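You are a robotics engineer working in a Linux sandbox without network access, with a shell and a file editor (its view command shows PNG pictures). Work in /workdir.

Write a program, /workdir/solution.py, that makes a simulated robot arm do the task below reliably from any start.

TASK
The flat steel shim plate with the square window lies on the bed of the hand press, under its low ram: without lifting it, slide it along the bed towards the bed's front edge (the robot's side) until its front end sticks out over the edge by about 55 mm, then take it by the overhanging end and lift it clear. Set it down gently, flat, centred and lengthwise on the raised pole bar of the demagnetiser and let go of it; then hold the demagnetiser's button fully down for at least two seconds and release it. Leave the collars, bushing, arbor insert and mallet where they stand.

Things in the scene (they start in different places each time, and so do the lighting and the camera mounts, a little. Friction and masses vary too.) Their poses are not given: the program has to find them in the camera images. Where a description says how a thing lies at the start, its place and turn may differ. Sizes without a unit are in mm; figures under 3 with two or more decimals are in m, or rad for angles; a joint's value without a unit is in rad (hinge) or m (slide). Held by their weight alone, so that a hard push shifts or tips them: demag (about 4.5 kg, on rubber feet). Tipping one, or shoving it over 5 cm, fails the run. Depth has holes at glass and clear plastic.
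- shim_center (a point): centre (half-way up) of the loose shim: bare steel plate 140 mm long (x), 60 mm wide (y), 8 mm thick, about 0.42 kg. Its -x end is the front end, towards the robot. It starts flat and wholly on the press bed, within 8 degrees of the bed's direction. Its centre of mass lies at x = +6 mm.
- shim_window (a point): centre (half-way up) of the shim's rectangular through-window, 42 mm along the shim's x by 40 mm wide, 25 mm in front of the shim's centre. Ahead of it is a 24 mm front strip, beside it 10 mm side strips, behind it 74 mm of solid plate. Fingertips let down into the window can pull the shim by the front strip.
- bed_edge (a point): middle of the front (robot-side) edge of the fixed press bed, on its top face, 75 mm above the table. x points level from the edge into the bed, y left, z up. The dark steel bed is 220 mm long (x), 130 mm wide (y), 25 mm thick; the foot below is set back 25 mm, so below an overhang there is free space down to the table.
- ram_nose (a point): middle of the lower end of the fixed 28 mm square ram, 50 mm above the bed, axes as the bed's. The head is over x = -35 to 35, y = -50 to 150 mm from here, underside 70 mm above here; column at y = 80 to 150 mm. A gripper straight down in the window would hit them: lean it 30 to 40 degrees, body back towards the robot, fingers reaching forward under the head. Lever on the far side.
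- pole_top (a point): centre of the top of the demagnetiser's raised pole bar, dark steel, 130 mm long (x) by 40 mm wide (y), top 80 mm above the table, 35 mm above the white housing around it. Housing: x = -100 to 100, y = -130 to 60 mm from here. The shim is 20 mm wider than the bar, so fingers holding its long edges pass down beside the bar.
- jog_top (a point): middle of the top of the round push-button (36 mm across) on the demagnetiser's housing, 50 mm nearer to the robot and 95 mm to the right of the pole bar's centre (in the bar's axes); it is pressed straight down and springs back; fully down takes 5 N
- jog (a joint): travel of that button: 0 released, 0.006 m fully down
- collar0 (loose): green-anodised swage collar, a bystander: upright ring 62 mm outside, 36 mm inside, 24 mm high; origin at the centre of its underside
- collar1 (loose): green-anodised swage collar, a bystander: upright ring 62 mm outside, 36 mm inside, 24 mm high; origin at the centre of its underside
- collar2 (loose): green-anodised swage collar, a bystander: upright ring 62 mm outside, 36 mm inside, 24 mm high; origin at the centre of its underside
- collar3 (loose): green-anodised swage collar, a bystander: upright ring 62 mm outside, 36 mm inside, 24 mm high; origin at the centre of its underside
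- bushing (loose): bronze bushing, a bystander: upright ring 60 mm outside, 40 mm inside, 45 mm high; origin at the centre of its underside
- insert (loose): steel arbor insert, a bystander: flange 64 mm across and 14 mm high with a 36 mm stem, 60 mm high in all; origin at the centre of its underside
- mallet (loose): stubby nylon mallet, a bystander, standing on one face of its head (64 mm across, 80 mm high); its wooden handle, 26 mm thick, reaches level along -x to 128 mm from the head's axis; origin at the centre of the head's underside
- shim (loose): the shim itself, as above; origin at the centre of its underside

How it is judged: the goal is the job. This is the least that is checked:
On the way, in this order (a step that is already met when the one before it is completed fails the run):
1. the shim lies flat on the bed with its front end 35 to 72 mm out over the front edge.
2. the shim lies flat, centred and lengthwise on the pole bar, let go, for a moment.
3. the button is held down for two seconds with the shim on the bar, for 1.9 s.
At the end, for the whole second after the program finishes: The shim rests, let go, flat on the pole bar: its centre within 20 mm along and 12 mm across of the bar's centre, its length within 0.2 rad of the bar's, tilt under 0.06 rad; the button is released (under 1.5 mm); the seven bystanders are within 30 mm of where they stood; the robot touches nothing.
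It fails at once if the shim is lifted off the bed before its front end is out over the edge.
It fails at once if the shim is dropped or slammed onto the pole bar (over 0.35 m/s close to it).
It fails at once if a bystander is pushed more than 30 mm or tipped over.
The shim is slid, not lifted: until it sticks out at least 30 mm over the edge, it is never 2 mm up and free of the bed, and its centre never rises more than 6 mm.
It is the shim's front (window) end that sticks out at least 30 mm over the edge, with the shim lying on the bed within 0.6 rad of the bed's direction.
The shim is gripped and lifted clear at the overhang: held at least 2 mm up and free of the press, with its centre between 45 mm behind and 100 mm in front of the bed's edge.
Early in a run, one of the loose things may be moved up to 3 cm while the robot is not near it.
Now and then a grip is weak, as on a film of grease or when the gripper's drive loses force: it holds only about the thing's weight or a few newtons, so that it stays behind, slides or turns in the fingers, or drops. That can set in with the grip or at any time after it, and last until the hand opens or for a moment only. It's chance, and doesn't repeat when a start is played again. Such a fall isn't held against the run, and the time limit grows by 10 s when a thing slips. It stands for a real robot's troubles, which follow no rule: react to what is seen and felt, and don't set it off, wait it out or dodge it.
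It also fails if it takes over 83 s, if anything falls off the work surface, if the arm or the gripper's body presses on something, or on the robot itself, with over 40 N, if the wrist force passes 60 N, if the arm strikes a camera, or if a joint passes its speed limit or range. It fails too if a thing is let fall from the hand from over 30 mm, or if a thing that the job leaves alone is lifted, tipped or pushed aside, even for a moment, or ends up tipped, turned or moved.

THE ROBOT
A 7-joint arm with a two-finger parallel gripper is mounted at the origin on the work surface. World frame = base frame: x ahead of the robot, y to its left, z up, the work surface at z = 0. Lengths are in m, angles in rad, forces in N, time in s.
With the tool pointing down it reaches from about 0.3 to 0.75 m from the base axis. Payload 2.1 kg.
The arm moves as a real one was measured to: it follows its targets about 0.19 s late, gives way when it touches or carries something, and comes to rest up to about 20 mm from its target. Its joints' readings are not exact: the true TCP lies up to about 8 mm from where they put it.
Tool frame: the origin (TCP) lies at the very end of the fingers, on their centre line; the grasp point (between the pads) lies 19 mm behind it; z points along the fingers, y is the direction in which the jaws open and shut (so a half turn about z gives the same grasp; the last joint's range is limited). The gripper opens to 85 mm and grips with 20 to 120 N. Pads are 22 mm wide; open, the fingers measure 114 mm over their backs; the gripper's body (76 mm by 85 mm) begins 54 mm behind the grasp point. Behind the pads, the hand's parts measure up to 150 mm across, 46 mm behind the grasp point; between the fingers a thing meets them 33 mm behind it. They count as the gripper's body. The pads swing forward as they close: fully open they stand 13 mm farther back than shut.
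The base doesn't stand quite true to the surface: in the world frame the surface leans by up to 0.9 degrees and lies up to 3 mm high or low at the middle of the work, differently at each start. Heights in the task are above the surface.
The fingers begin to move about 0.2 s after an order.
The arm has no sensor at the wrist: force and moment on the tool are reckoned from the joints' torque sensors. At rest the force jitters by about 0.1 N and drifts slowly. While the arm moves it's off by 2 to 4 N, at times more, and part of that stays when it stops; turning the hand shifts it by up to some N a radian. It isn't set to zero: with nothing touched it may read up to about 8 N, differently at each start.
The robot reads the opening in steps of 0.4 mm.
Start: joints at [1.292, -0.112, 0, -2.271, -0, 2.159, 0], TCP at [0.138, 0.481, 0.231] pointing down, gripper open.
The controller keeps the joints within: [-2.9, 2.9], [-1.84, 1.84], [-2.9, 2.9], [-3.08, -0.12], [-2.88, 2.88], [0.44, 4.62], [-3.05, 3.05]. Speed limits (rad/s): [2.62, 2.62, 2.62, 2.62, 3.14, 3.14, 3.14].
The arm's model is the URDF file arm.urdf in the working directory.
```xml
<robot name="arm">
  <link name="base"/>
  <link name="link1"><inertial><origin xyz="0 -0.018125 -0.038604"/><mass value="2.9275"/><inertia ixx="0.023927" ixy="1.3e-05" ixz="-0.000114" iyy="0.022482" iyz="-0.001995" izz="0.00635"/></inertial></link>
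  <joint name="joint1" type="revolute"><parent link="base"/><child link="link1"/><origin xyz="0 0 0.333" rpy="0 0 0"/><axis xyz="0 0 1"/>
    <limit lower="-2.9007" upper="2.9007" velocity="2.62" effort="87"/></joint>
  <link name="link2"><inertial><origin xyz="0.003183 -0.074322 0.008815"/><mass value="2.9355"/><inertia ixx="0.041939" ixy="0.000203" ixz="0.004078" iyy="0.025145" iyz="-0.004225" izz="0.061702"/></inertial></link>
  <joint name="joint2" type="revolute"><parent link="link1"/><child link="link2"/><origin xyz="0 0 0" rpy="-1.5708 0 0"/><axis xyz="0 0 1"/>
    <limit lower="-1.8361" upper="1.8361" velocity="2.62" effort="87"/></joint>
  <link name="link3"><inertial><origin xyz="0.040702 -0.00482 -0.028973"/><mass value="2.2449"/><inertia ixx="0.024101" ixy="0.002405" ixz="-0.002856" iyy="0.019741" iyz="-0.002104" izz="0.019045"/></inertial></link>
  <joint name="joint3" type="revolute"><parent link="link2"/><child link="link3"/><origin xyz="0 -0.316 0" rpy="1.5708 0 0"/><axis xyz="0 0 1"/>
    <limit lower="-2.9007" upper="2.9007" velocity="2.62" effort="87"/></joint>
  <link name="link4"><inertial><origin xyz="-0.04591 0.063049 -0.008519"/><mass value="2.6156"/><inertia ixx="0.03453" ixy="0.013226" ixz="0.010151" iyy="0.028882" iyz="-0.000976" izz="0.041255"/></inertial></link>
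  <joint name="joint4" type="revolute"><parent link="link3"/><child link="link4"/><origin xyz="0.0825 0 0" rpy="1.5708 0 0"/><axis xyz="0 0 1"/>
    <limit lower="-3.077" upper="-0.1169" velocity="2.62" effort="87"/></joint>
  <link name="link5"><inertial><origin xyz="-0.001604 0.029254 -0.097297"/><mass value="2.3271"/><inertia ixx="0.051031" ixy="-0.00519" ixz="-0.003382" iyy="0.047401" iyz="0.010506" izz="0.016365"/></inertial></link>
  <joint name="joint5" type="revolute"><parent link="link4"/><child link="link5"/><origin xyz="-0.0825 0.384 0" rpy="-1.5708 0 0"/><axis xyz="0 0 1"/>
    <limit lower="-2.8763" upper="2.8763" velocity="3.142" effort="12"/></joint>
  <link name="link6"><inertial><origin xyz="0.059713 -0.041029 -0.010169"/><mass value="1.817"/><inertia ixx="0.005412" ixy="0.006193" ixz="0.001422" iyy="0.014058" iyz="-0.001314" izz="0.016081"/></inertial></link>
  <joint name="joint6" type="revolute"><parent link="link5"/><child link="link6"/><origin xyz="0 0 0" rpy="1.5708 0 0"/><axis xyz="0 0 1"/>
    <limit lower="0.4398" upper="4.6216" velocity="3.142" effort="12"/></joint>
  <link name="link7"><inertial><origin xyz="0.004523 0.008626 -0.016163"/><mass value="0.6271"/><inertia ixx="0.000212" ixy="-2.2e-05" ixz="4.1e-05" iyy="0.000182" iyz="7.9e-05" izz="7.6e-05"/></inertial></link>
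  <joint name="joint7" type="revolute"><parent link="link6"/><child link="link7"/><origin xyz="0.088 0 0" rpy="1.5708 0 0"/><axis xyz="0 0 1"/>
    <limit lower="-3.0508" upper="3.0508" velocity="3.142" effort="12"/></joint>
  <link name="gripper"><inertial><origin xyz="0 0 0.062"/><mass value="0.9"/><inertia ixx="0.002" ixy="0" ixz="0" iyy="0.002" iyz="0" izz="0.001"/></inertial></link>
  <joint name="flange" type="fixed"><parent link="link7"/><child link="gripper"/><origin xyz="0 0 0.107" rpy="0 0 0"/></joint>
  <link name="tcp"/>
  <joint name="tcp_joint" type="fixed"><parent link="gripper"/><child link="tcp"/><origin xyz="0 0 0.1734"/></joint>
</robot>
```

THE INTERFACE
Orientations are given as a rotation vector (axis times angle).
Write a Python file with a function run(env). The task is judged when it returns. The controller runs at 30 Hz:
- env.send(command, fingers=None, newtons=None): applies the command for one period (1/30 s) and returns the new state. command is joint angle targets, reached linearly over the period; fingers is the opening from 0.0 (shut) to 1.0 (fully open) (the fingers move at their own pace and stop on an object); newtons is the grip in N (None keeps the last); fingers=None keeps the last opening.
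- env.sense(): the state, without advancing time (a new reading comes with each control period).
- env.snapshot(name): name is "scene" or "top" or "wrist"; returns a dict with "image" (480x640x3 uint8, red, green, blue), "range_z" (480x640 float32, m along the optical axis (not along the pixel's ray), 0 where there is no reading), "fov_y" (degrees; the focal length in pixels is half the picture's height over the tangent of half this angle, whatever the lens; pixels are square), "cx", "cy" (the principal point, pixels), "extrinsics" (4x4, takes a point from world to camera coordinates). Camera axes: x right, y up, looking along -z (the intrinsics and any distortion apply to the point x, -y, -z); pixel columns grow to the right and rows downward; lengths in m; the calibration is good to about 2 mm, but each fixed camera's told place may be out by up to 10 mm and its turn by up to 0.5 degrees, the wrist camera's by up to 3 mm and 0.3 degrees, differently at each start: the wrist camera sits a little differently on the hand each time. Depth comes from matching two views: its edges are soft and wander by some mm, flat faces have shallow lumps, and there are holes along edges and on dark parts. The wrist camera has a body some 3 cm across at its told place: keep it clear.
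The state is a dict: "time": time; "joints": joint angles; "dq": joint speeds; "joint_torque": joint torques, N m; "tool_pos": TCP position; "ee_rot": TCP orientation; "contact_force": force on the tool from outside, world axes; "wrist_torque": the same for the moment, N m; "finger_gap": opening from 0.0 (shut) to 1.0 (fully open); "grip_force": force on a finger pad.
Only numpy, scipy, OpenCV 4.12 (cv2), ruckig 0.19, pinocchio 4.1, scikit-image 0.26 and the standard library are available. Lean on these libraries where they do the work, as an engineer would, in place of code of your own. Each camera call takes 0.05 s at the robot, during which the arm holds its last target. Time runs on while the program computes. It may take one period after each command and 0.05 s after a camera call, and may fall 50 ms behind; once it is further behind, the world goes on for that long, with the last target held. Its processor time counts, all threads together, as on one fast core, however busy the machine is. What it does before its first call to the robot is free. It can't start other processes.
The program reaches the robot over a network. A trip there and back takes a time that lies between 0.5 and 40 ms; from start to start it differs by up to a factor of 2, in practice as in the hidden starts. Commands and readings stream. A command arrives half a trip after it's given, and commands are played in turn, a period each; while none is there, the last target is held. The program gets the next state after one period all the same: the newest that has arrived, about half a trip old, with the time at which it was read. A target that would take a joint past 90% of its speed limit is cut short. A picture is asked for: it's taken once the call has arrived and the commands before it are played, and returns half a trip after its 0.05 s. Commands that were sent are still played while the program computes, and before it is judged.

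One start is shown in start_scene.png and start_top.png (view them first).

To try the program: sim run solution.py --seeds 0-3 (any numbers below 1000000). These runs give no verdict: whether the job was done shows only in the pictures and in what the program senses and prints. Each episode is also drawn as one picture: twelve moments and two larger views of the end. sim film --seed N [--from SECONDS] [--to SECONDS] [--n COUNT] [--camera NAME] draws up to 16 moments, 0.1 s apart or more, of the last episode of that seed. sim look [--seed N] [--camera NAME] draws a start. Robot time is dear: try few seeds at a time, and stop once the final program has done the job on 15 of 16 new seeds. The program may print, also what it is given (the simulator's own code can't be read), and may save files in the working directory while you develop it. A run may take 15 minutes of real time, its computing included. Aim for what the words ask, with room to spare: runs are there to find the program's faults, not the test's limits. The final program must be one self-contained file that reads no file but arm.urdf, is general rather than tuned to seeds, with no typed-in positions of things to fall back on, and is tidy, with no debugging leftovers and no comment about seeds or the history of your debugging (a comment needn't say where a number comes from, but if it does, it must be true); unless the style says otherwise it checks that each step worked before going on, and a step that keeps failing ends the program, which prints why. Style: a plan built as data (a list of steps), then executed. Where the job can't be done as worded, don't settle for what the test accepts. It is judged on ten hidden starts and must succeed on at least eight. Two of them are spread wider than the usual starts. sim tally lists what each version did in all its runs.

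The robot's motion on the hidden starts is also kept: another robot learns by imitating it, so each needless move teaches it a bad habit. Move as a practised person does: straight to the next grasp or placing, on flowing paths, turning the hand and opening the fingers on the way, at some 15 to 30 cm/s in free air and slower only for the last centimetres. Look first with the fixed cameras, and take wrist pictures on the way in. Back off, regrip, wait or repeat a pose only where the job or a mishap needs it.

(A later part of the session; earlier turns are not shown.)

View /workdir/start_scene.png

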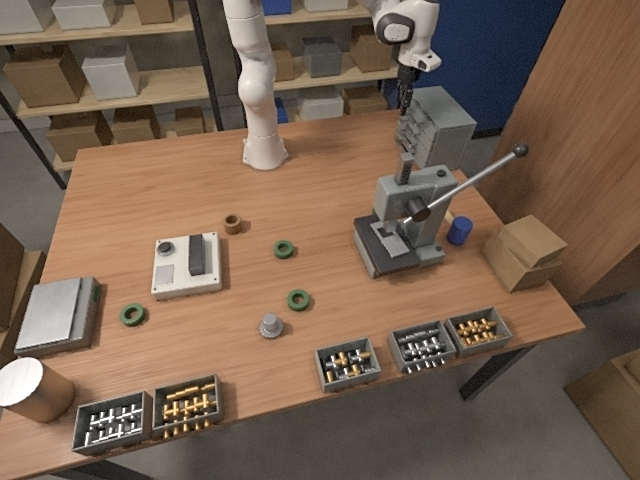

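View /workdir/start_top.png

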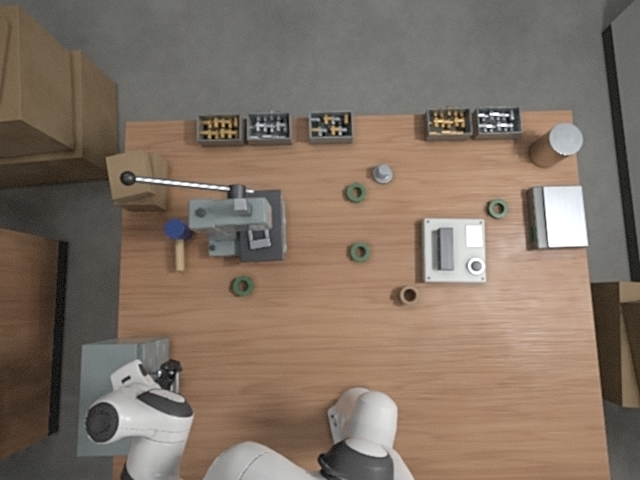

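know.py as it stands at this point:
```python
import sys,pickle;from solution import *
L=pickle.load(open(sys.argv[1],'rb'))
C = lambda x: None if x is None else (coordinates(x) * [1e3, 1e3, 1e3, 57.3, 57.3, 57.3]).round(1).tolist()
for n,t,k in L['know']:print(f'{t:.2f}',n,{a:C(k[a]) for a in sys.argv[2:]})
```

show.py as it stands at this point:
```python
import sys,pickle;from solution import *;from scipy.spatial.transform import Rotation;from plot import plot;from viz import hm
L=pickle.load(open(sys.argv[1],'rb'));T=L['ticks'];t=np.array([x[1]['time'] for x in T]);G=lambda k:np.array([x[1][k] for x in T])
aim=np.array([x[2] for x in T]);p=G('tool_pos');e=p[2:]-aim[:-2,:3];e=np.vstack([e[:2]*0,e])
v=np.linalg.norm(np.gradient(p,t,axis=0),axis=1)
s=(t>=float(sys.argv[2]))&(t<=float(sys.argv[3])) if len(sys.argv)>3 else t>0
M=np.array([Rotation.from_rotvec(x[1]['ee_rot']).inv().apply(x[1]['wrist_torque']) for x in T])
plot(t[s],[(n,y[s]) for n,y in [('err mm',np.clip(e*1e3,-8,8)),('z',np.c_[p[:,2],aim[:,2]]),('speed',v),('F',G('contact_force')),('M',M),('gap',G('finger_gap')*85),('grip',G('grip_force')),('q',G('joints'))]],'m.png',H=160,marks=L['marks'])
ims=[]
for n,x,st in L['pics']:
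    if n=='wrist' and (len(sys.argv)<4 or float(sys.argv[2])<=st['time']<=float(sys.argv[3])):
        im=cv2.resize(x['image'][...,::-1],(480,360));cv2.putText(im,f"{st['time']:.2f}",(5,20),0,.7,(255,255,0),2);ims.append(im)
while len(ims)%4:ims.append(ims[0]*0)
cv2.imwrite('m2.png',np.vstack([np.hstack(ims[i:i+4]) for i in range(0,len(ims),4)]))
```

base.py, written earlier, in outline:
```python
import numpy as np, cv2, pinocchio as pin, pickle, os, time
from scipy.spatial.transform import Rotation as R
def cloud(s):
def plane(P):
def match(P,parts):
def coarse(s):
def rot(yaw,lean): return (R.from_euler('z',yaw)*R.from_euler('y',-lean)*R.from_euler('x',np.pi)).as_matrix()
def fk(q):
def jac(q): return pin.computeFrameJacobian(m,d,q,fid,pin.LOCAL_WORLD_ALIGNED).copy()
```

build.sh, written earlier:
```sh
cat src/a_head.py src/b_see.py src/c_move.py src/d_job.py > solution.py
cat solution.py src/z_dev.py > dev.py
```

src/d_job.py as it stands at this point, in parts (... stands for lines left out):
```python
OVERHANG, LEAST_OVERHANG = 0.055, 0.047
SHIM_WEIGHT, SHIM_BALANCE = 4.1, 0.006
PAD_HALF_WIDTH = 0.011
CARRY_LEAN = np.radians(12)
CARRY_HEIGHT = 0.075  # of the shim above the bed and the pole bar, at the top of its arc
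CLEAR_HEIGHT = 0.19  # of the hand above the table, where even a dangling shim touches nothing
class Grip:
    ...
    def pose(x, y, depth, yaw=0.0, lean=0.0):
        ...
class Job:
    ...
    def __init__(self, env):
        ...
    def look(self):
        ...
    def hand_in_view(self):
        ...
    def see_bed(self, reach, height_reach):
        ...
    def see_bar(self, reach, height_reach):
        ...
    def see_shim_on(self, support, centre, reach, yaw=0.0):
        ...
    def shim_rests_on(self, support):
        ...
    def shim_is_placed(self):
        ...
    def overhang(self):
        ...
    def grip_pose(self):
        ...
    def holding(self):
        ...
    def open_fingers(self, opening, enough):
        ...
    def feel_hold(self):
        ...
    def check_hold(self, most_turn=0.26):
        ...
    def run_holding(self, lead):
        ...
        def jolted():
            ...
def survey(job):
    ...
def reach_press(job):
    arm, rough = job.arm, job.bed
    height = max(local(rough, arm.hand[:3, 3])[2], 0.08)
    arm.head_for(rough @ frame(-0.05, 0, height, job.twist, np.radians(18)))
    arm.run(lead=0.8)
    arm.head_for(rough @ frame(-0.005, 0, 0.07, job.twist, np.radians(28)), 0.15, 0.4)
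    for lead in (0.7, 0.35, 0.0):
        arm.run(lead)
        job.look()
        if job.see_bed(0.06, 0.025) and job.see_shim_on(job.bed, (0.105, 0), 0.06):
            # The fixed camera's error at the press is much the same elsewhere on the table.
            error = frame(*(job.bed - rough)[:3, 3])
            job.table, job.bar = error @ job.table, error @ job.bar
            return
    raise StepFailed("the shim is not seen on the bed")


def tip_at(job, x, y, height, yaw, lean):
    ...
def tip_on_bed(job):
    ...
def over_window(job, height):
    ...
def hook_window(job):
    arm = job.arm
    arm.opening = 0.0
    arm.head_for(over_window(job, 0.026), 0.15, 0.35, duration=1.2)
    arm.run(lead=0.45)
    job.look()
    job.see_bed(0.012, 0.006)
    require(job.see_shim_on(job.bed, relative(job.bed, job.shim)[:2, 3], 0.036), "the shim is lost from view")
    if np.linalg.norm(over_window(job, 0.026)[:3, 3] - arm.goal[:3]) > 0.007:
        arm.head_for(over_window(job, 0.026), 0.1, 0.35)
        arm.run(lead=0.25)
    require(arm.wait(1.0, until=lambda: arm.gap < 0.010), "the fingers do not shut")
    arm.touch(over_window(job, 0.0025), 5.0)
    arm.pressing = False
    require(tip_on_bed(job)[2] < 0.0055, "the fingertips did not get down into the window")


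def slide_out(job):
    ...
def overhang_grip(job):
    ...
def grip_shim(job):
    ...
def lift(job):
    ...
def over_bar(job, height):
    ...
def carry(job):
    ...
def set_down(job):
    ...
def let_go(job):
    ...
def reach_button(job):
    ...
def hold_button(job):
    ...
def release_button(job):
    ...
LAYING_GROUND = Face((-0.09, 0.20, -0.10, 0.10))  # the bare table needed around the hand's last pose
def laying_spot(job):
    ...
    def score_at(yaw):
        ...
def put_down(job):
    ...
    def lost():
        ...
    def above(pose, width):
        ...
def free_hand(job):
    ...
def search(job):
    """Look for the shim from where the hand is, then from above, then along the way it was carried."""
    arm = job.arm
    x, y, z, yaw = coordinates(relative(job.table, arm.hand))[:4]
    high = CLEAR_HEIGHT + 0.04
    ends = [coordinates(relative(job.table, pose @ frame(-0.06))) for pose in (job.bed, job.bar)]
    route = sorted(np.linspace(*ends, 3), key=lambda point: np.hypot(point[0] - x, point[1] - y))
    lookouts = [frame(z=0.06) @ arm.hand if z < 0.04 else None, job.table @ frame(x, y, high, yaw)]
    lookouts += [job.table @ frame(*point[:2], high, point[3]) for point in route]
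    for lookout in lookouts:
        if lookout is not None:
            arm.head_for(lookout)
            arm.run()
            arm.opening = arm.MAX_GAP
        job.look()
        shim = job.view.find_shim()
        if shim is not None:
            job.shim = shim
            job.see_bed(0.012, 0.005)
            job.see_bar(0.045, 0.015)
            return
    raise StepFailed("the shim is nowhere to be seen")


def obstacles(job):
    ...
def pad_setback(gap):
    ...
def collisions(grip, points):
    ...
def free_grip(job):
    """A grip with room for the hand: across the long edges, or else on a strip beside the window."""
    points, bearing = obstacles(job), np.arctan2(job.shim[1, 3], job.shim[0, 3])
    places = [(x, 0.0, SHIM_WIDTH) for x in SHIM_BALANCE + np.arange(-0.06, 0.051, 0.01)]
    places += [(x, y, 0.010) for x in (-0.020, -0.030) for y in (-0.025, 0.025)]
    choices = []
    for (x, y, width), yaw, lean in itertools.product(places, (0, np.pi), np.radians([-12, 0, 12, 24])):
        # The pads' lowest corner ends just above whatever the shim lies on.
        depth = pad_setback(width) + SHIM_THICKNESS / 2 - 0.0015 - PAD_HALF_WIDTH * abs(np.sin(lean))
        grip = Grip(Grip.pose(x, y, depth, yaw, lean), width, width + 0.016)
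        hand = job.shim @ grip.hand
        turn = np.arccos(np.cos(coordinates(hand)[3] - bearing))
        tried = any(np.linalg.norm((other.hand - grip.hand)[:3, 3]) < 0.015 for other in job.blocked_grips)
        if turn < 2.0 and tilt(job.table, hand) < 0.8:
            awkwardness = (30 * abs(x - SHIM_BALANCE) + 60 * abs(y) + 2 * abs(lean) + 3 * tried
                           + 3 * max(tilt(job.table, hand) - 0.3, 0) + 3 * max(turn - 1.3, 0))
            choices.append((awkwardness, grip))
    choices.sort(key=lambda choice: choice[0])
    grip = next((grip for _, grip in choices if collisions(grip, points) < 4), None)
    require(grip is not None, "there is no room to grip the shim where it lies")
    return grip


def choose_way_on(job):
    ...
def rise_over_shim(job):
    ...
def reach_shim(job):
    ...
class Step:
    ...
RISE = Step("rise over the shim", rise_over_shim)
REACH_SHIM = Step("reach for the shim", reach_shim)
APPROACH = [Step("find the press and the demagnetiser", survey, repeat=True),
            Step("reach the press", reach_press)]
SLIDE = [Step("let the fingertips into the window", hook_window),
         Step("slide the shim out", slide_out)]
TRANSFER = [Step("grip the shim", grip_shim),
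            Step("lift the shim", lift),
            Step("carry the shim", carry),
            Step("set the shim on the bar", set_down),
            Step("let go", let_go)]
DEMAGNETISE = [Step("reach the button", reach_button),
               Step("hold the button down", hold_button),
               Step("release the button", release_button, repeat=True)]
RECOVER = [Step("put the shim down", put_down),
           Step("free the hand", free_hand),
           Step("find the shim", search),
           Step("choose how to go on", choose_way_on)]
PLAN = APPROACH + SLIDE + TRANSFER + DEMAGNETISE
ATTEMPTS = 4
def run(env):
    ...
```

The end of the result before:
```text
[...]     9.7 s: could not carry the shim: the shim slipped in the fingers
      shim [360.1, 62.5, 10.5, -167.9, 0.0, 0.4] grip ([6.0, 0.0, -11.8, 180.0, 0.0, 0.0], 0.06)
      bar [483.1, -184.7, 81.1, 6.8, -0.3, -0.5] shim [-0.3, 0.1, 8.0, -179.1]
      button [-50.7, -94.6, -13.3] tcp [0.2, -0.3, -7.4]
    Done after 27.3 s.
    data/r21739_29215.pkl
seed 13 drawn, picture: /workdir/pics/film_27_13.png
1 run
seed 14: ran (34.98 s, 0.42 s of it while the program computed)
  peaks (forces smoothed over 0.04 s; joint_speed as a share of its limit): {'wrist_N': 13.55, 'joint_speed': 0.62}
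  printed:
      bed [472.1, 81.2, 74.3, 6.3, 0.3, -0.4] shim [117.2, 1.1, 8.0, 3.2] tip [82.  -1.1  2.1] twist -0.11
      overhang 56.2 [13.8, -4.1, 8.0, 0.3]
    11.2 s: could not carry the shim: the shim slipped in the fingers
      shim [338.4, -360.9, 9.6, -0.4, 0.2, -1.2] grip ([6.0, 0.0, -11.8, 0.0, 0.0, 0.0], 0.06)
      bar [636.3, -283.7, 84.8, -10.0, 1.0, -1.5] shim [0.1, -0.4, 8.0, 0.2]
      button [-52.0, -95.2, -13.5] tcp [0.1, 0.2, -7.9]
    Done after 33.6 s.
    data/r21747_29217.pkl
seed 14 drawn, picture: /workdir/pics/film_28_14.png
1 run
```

```bash
cd /workdir; python know.py data/r21751_29221.pkl held shim| tail -18; python show.py data/r21734_29226.pkl 9.5 22; cp m2.png m3.png;  python show.py data/r21747_29217.pkl 9 28; cp m2.png m4.png; python show.py data/r21751_29221.pkl 9.5 26
```

View /workdir/m.png

View /workdir/m2.png

View /workdir/m4.png

View /workdir/m3.png

```text
13.23 search {'held': None, 'shim': [356.1, 10.7, 5.6, 176.3, -1.2, 1.3]}
13.23 choose_way_on {'held': None, 'shim': [356.1, 10.7, 5.6, 176.3, -1.2, 1.3]}
15.78 reach_shim {'held': None, 'shim': [354.8, 16.5, 7.5, 176.8, -1.1, 0.8]}
16.85 grip_shim {'held': [5.1, -2.3, 11.3, 179.6, 0.1, 0.0], 'shim': [354.8, 16.5, 7.5, 176.8, -1.1, 0.8]}
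17.53 lift {'held': [5.1, -2.3, 11.3, 179.6, 0.1, 0.0], 'shim': [354.8, 16.5, 7.5, 176.8, -1.1, 0.8]}
18.63 put_down {'held': [5.1, -2.3, 11.3, 179.6, 0.1, 0.0], 'shim': [354.8, 16.5, 7.5, 176.8, -1.1, 0.8]}
19.17 free_hand {'held': None, 'shim': [354.8, 16.5, 7.5, 176.8, -1.1, 0.8]}
20.00 search {'held': None, 'shim': [356.6, 14.9, 7.5, 176.6, -1.1, 0.9]}
20.00 choose_way_on {'held': None, 'shim': [356.6, 14.9, 7.5, 176.6, -1.1, 0.9]}
21.23 reach_shim {'held': None, 'shim': [356.6, 15.2, 7.5, 176.6, -1.1, 0.9]}
22.29 grip_shim {'held': [5.3, -3.0, 11.3, 179.6, 0.1, 0.1], 'shim': [356.6, 15.2, 7.5, 176.6, -1.1, 0.9]}
22.98 lift {'held': [4.4, -0.4, 11.3, 179.7, 0.0, -0.1], 'shim': [356.6, 15.2, 7.5, 176.6, -1.1, 0.9]}
24.87 carry {'held': [4.5, -0.5, 11.2, 179.6, -0.0, -0.1], 'shim': [356.6, 15.2, 7.5, 176.6, -1.1, 0.9]}
26.18 set_down {'held': [4.4, -0.4, 11.2, 179.7, 0.1, -0.1], 'shim': [547.3, -129.7, 91.3, -179.1, -1.3, 1.6]}
27.09 let_go {'held': None, 'shim': [547.5, -130.0, 91.2, -179.1, -1.1, 1.5]}
28.43 reach_button {'held': None, 'shim': [547.5, -130.0, 91.2, -179.1, -1.1, 1.5]}
31.82 hold_button {'held': None, 'shim': [547.5, -130.0, 91.2, -179.1, -1.1, 1.5]}
32.86 release_button {'held': None, 'shim': [547.5, -130.0, 91.2, -179.1, -1.1, 1.5]}
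```

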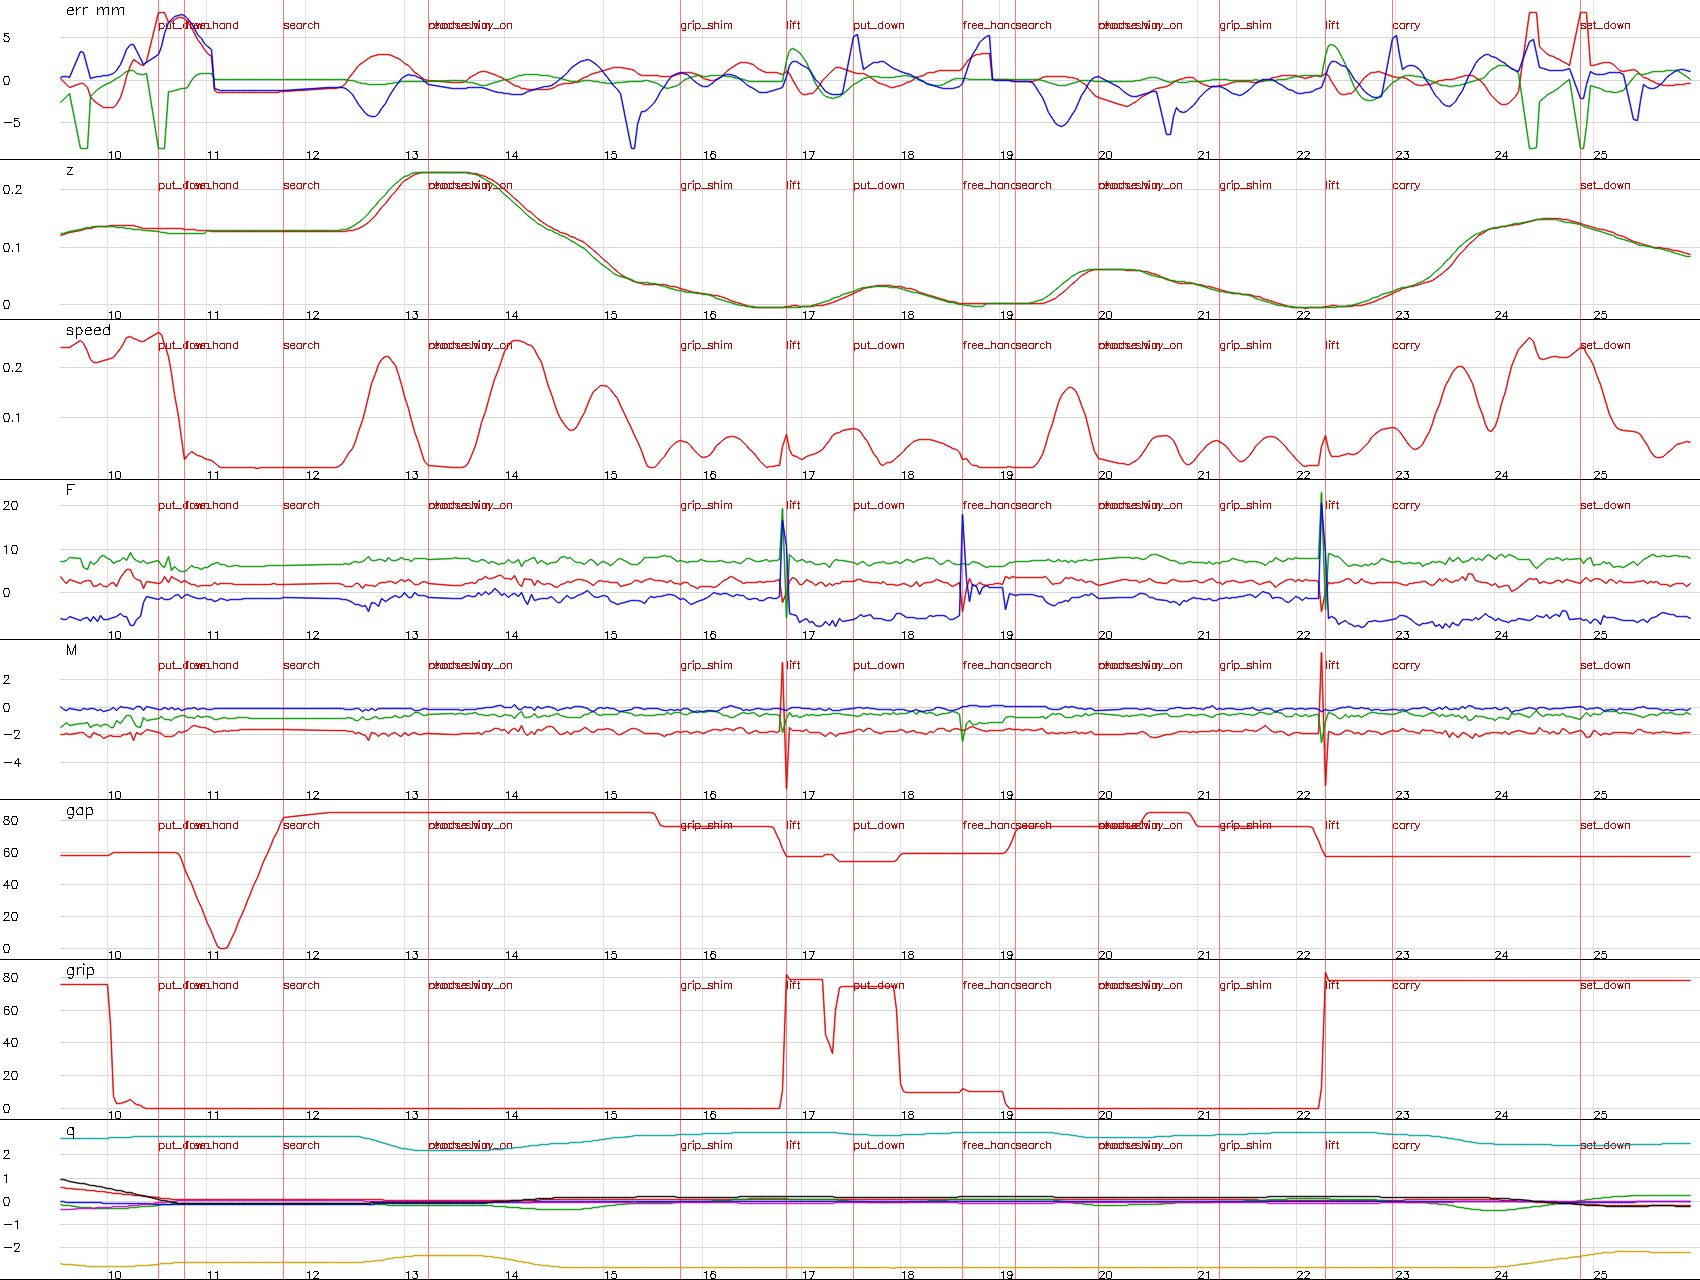

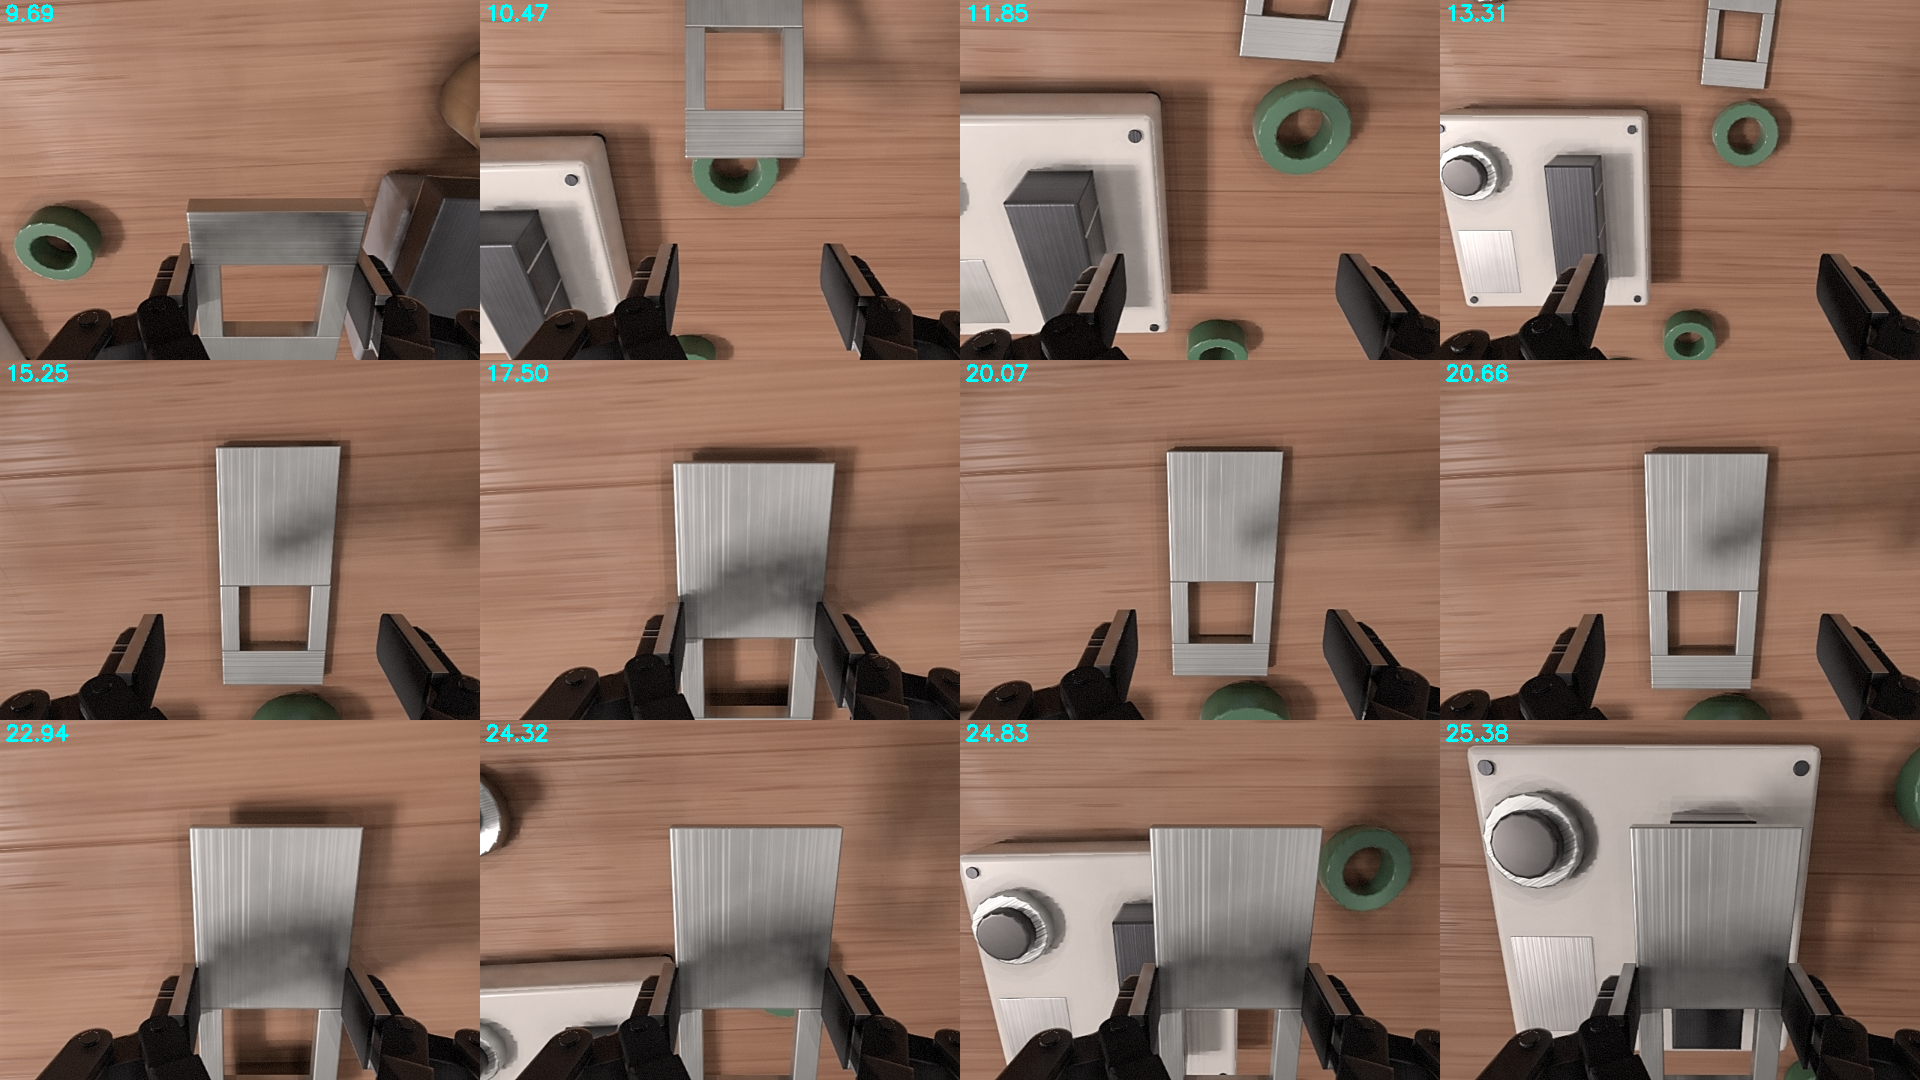

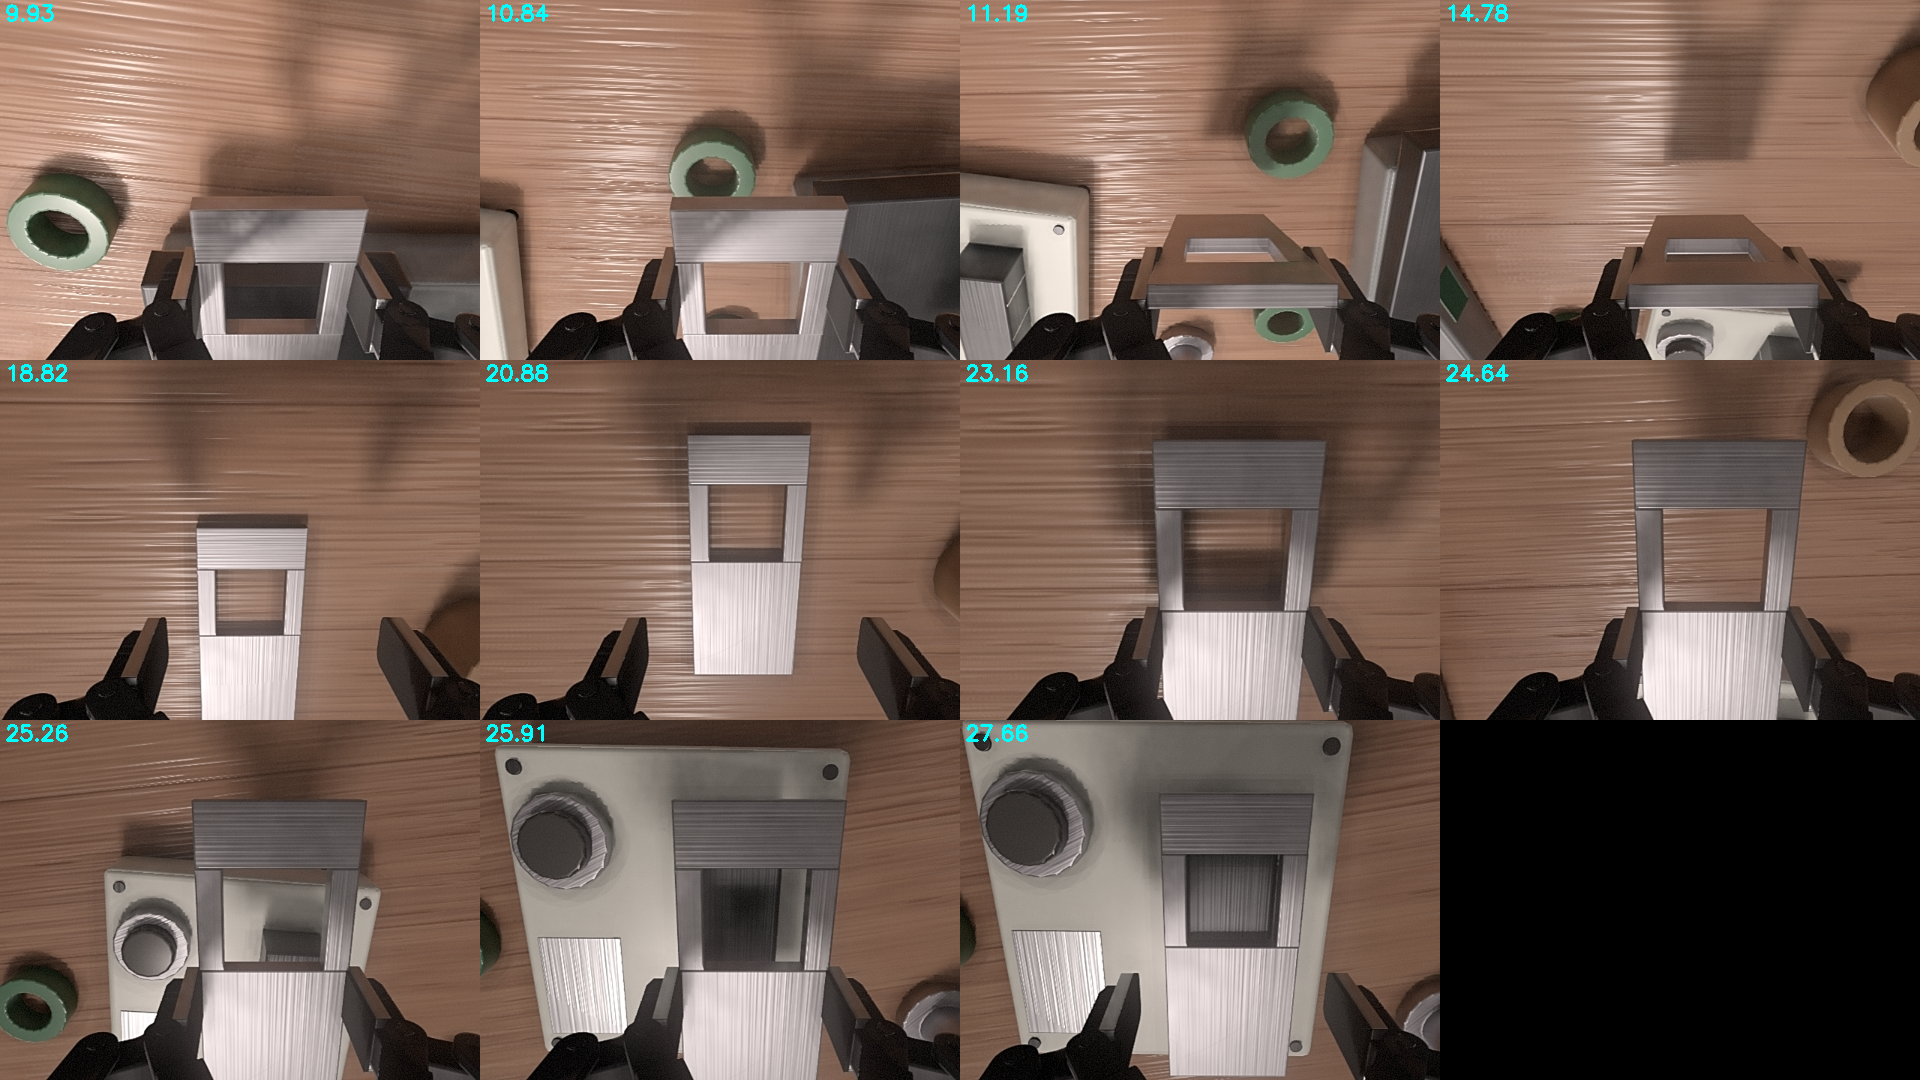

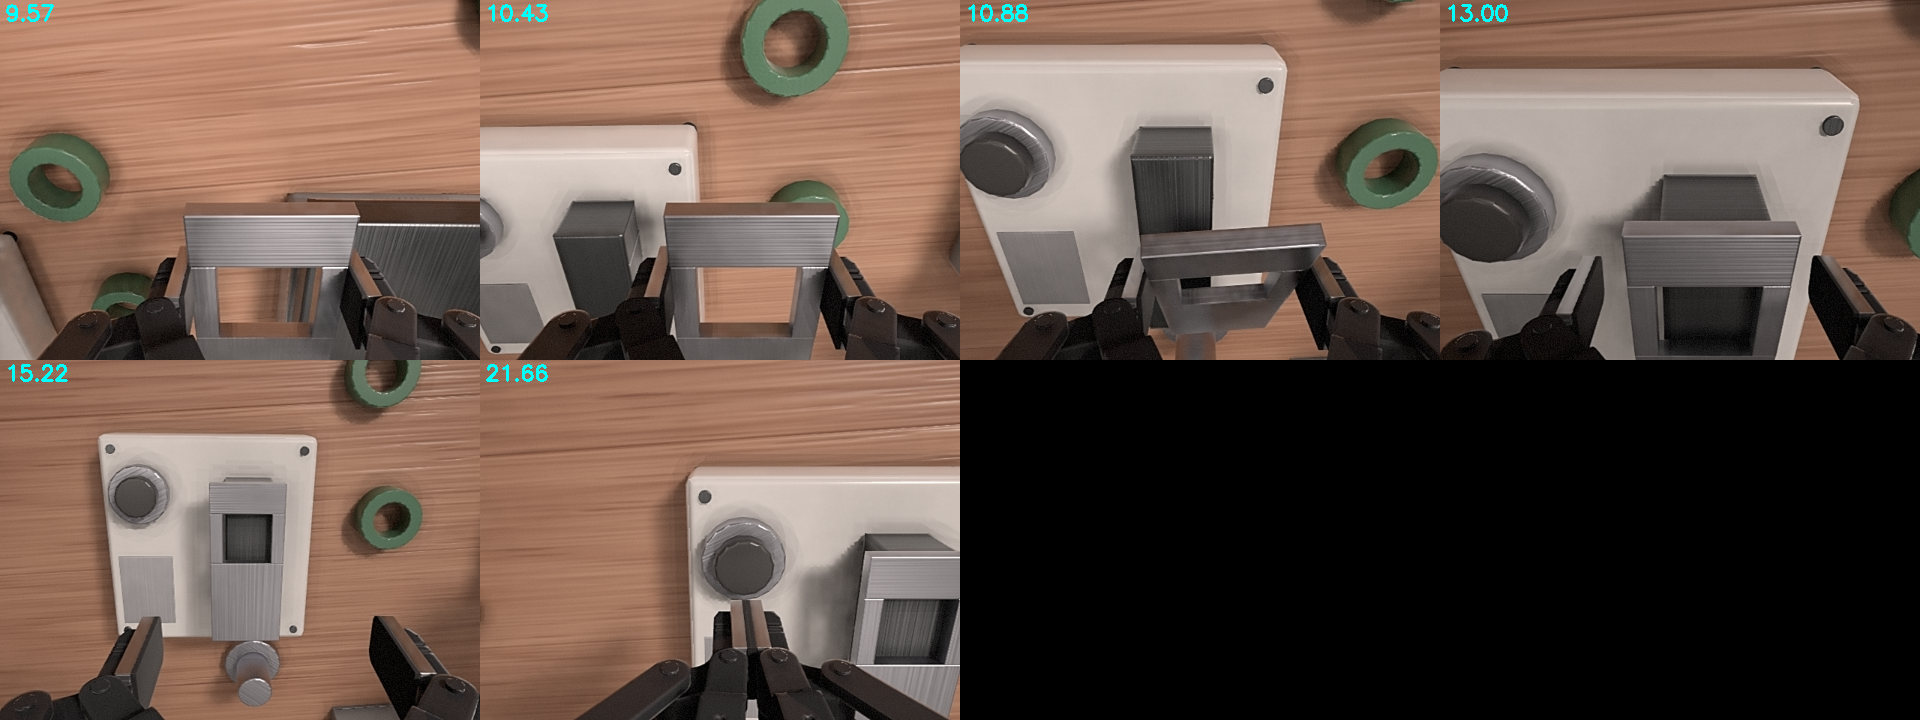

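```bash
cd /workdir; cat > t17.py <<'E'
from base import *
for z in (0,.12,.23):
  for lean in (-12,0,12):
    o=[]
    for r in (.22,.26,.3,.34,.7,.75,.8):
        q=np.array([0,0,0,-2.3,0,2.3,0.]);p=fk(q)[:3,3]
        for u in np.linspace(0,1,60): q=ik(p+(np.array([r,0,z])-p)*u,rot(0,np.radians(lean)*u),q)
        o.append(round(q[3],2))
    print(z,lean,np.array(o))
E
python t17.py
python - <<'E'
s=open('src/d_job.py').read()
a=s.index("    x, y, z, yaw = coordinates(relative(job.table, arm.hand))");b=s.index("        job.look()\n        shim = job.view.find_shim()")
s=s[:a]+'''    here, high = coordinates(relative(job.table, arm.hand)), CLEAR_HEIGHT + 0.04
    route = np.linspace(*(coordinates(relative(job.table, pose)) for pose in (job.bed, job.bar)), 3)
    lookouts = [None] if here[2] > 0.04 else []
    if here[2] < 0.10:
        lookouts.append(frame(z=0.06) @ arm.hand)
    for point in [here, *sorted(route, key=lambda point: np.linalg.norm(point[:2] - here[:2]))]:
        lookouts.append(job.table @ frame(*point[:2], high, point[3]) @ frame(-0.06))
    for lookout in lookouts:
        if lookout is not None:
            arm.head_for(lookout)
            arm.run()
'''+s[b:]
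s=s.replace("""        if turn < 2.0 and tilt(job.table, hand) < 0.8:
""","""        wrist_reach = np.linalg.norm((hand @ frame(z=0.28))[:2, 3])
        if turn < 2.0 and tilt(job.table, hand) < 0.8 and 0.25 < wrist_reach < 0.78:
""")
open('src/d_job.py','w').write(s)
E
sh build.sh
cat dev.py > fa.py; cat >> fa.py <<'E'
_tip=tip_at;_n=dict(k=0)
def tip_at(job,x,y,h,yaw,lean):
    if h==0.003 and not _n['k']: _n['k']=1;h=0.016
    return _tip(job,x,y,h,yaw,lean)
E
cat dev.py > fb.py; cat >> fb.py <<'E'
_ob=over_bar
def over_bar(job,h):
    first=sum(s=='carry' for t,s in _L['marks'])==1
    return (job.bar@frame(.01,.012,0,.2)@np.linalg.inv(job.bar) if first else np.eye(4))@_ob(job,h)
E
sed 's/    places = \[(x, 0.0, SHIM_WIDTH).*/    places = []/' fb.py > fc.py
(sim run fa.py --seeds 15 >o1 & sim run fb.py --seeds 16 > o2 & sim run fc.py --seeds 17 >o3 & wait); cat o1 o2 o3
```

```text
0 -12 [-3.09 -2.97 -2.84 -2.72 -1.19 -0.34 -0.22]
0 0 [-3.26 -3.14 -3.02 -2.9  -1.57 -1.26 -0.71]
0 12 [-3.37 -3.27 -3.16 -3.04 -1.83 -1.59 -1.29]
0.12 -12 [-3.05 -2.94 -2.82 -2.7  -1.16 -0.26 -4.04]
0.12 0 [-3.24 -3.12 -3.01 -2.89 -1.56 -1.25 -0.68]
0.12 12 [-3.45 -3.32 -3.19 -3.07 -1.84 -1.6  -1.31]
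0.23 -12 [-2.86 -2.77 -2.67 -2.56 -0.95 -0.68 44.15]
0.23 0 [-3.01 -2.93 -2.84 -2.74 -1.44 -1.09 -0.7 ]
0.23 12 [-3.17 -3.1  -3.02 -2.93 -1.76 -1.51 -1.19]
seed 15: ran (26.42 s, 0.71 s of it while the program computed)
  peaks (forces smoothed over 0.04 s; joint_speed as a share of its limit): {'wrist_N': 13.19, 'joint_speed': 0.57}
  printed:
      bed [544.7, 215.6, 75.2, -7.9, 0.7, 0.7] shim [115.5, -8.6, 8.0, -2.3] tip [80.2 -7.3  2.3] twist 0.0
      overhang -44.1 [114.1, -6.8, 5.5, -1.9]
    7.2 s: could not slide the shim out: the shim did not follow the fingers
      shim [646.8, 192.0, 86.8, -10.1, 0.9, 0.4] grip None
      bed [545.2, 216.0, 75.7, -7.9, 0.8, 0.7] shim [101.6, -8.4, 8.0, -2.1] tip [66.2 -6.8  2.5] twist 0.0
      overhang 55.0 [15.0, -5.8, 8.0, 0.1]
      bar [531.6, -68.6, 79.1, 7.9, 1.0, -0.1] shim [1.6, 0.2, 8.0, 0.0]
      button [-50.8, -93.9, -13.1] tcp [0.1, -0.1, -8.6]
    Done after 25.0 s.
    data/r21829_2270.pkl
seed 15 drawn, picture: /workdir/pics/film_33_15.png
1 run
seed 16: ran (28.25 s, 0.86 s of it while the program computed)
  peaks (forces smoothed over 0.04 s; joint_speed as a share of its limit): {'wrist_N': 13.75, 'joint_speed': 0.36}
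  printed:
      bed [577.6, 213.4, 77.3, -2.5, 0.3, -0.2] shim [117.0, -12.2, 8.0, 5.2] tip [ 81.9 -15.6   1.9] twist 0.0
      overhang 55.8 [14.2, -16.1, 8.0, 1.1]
    12.7 s: could not set the shim on the bar: the shim did not come down on the bar
      shim [577.6, -152.9, 93.4, 15.7, -0.2, -1.0] grip ([6.0, 0.0, -11.8, 0.0, 0.0, 0.0], 0.06)
      bar [569.2, -165.1, 85.6, 4.4, 0.4, -1.3] shim [0.7, 0.1, 8.0, 0.1]
      button [-51.8, -95.3, -13.2] tcp [0.3, 0.1, -7.2]
    Done after 26.8 s.
    data/r21829_2269.pkl
seed 16 drawn, picture: /workdir/pics/film_32_16.png
1 run
seed 17: ran (39.64 s, 2.1 s of it while the program computed)
  peaks (forces smoothed over 0.04 s; joint_speed as a share of its limit): {'wrist_N': 12.79, 'joint_speed': 0.37}
  printed:
      bed [552.4, 231.1, 78.4, -2.3, 0.5, 1.0] shim [104.7, -3.1, 8.0, 1.3] tip [69.3 -3.8  2.3] twist 0.0
      overhang 55.0 [15.0, -4.7, 8.0, -0.0]
    13.1 s: could not set the shim on the bar: the shim did not come down on the bar
      shim [648.6, -303.0, 86.0, 13.4, 0.0, -0.1] grip ([-20.0, -25.0, -6.5, 0.0, 0.0, 0.0], 0.01)
    18.6 s: could not lift the shim: the shim is not between the fingers
      shim [636.1, -82.8, 3.9, 10.2, -0.0, -0.4] grip ([-20.0, -25.0, -6.5, 0.0, 0.0, 0.0], 0.01)
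    24.2 s: could not reach for the shim: the shim is lost from view
      shim [636.6, -75.7, 8.0, 11.6, 0.4, -0.3] grip ([-20.0, -25.0, -6.5, 0.0, 0.0, 0.0], 0.01)
      bar [640.3, -315.2, 78.0, 1.9, 0.4, -0.5] shim [-0.0, 0.9, 8.0, 1.0]
      button [-51.3, -94.6, -13.2] tcp [0.3, 0.1, -7.1]
    Done after 38.2 s.
    data/r21846_2264.pkl
seed 17 drawn, picture: /workdir/pics/film_31_17.png
1 run
```

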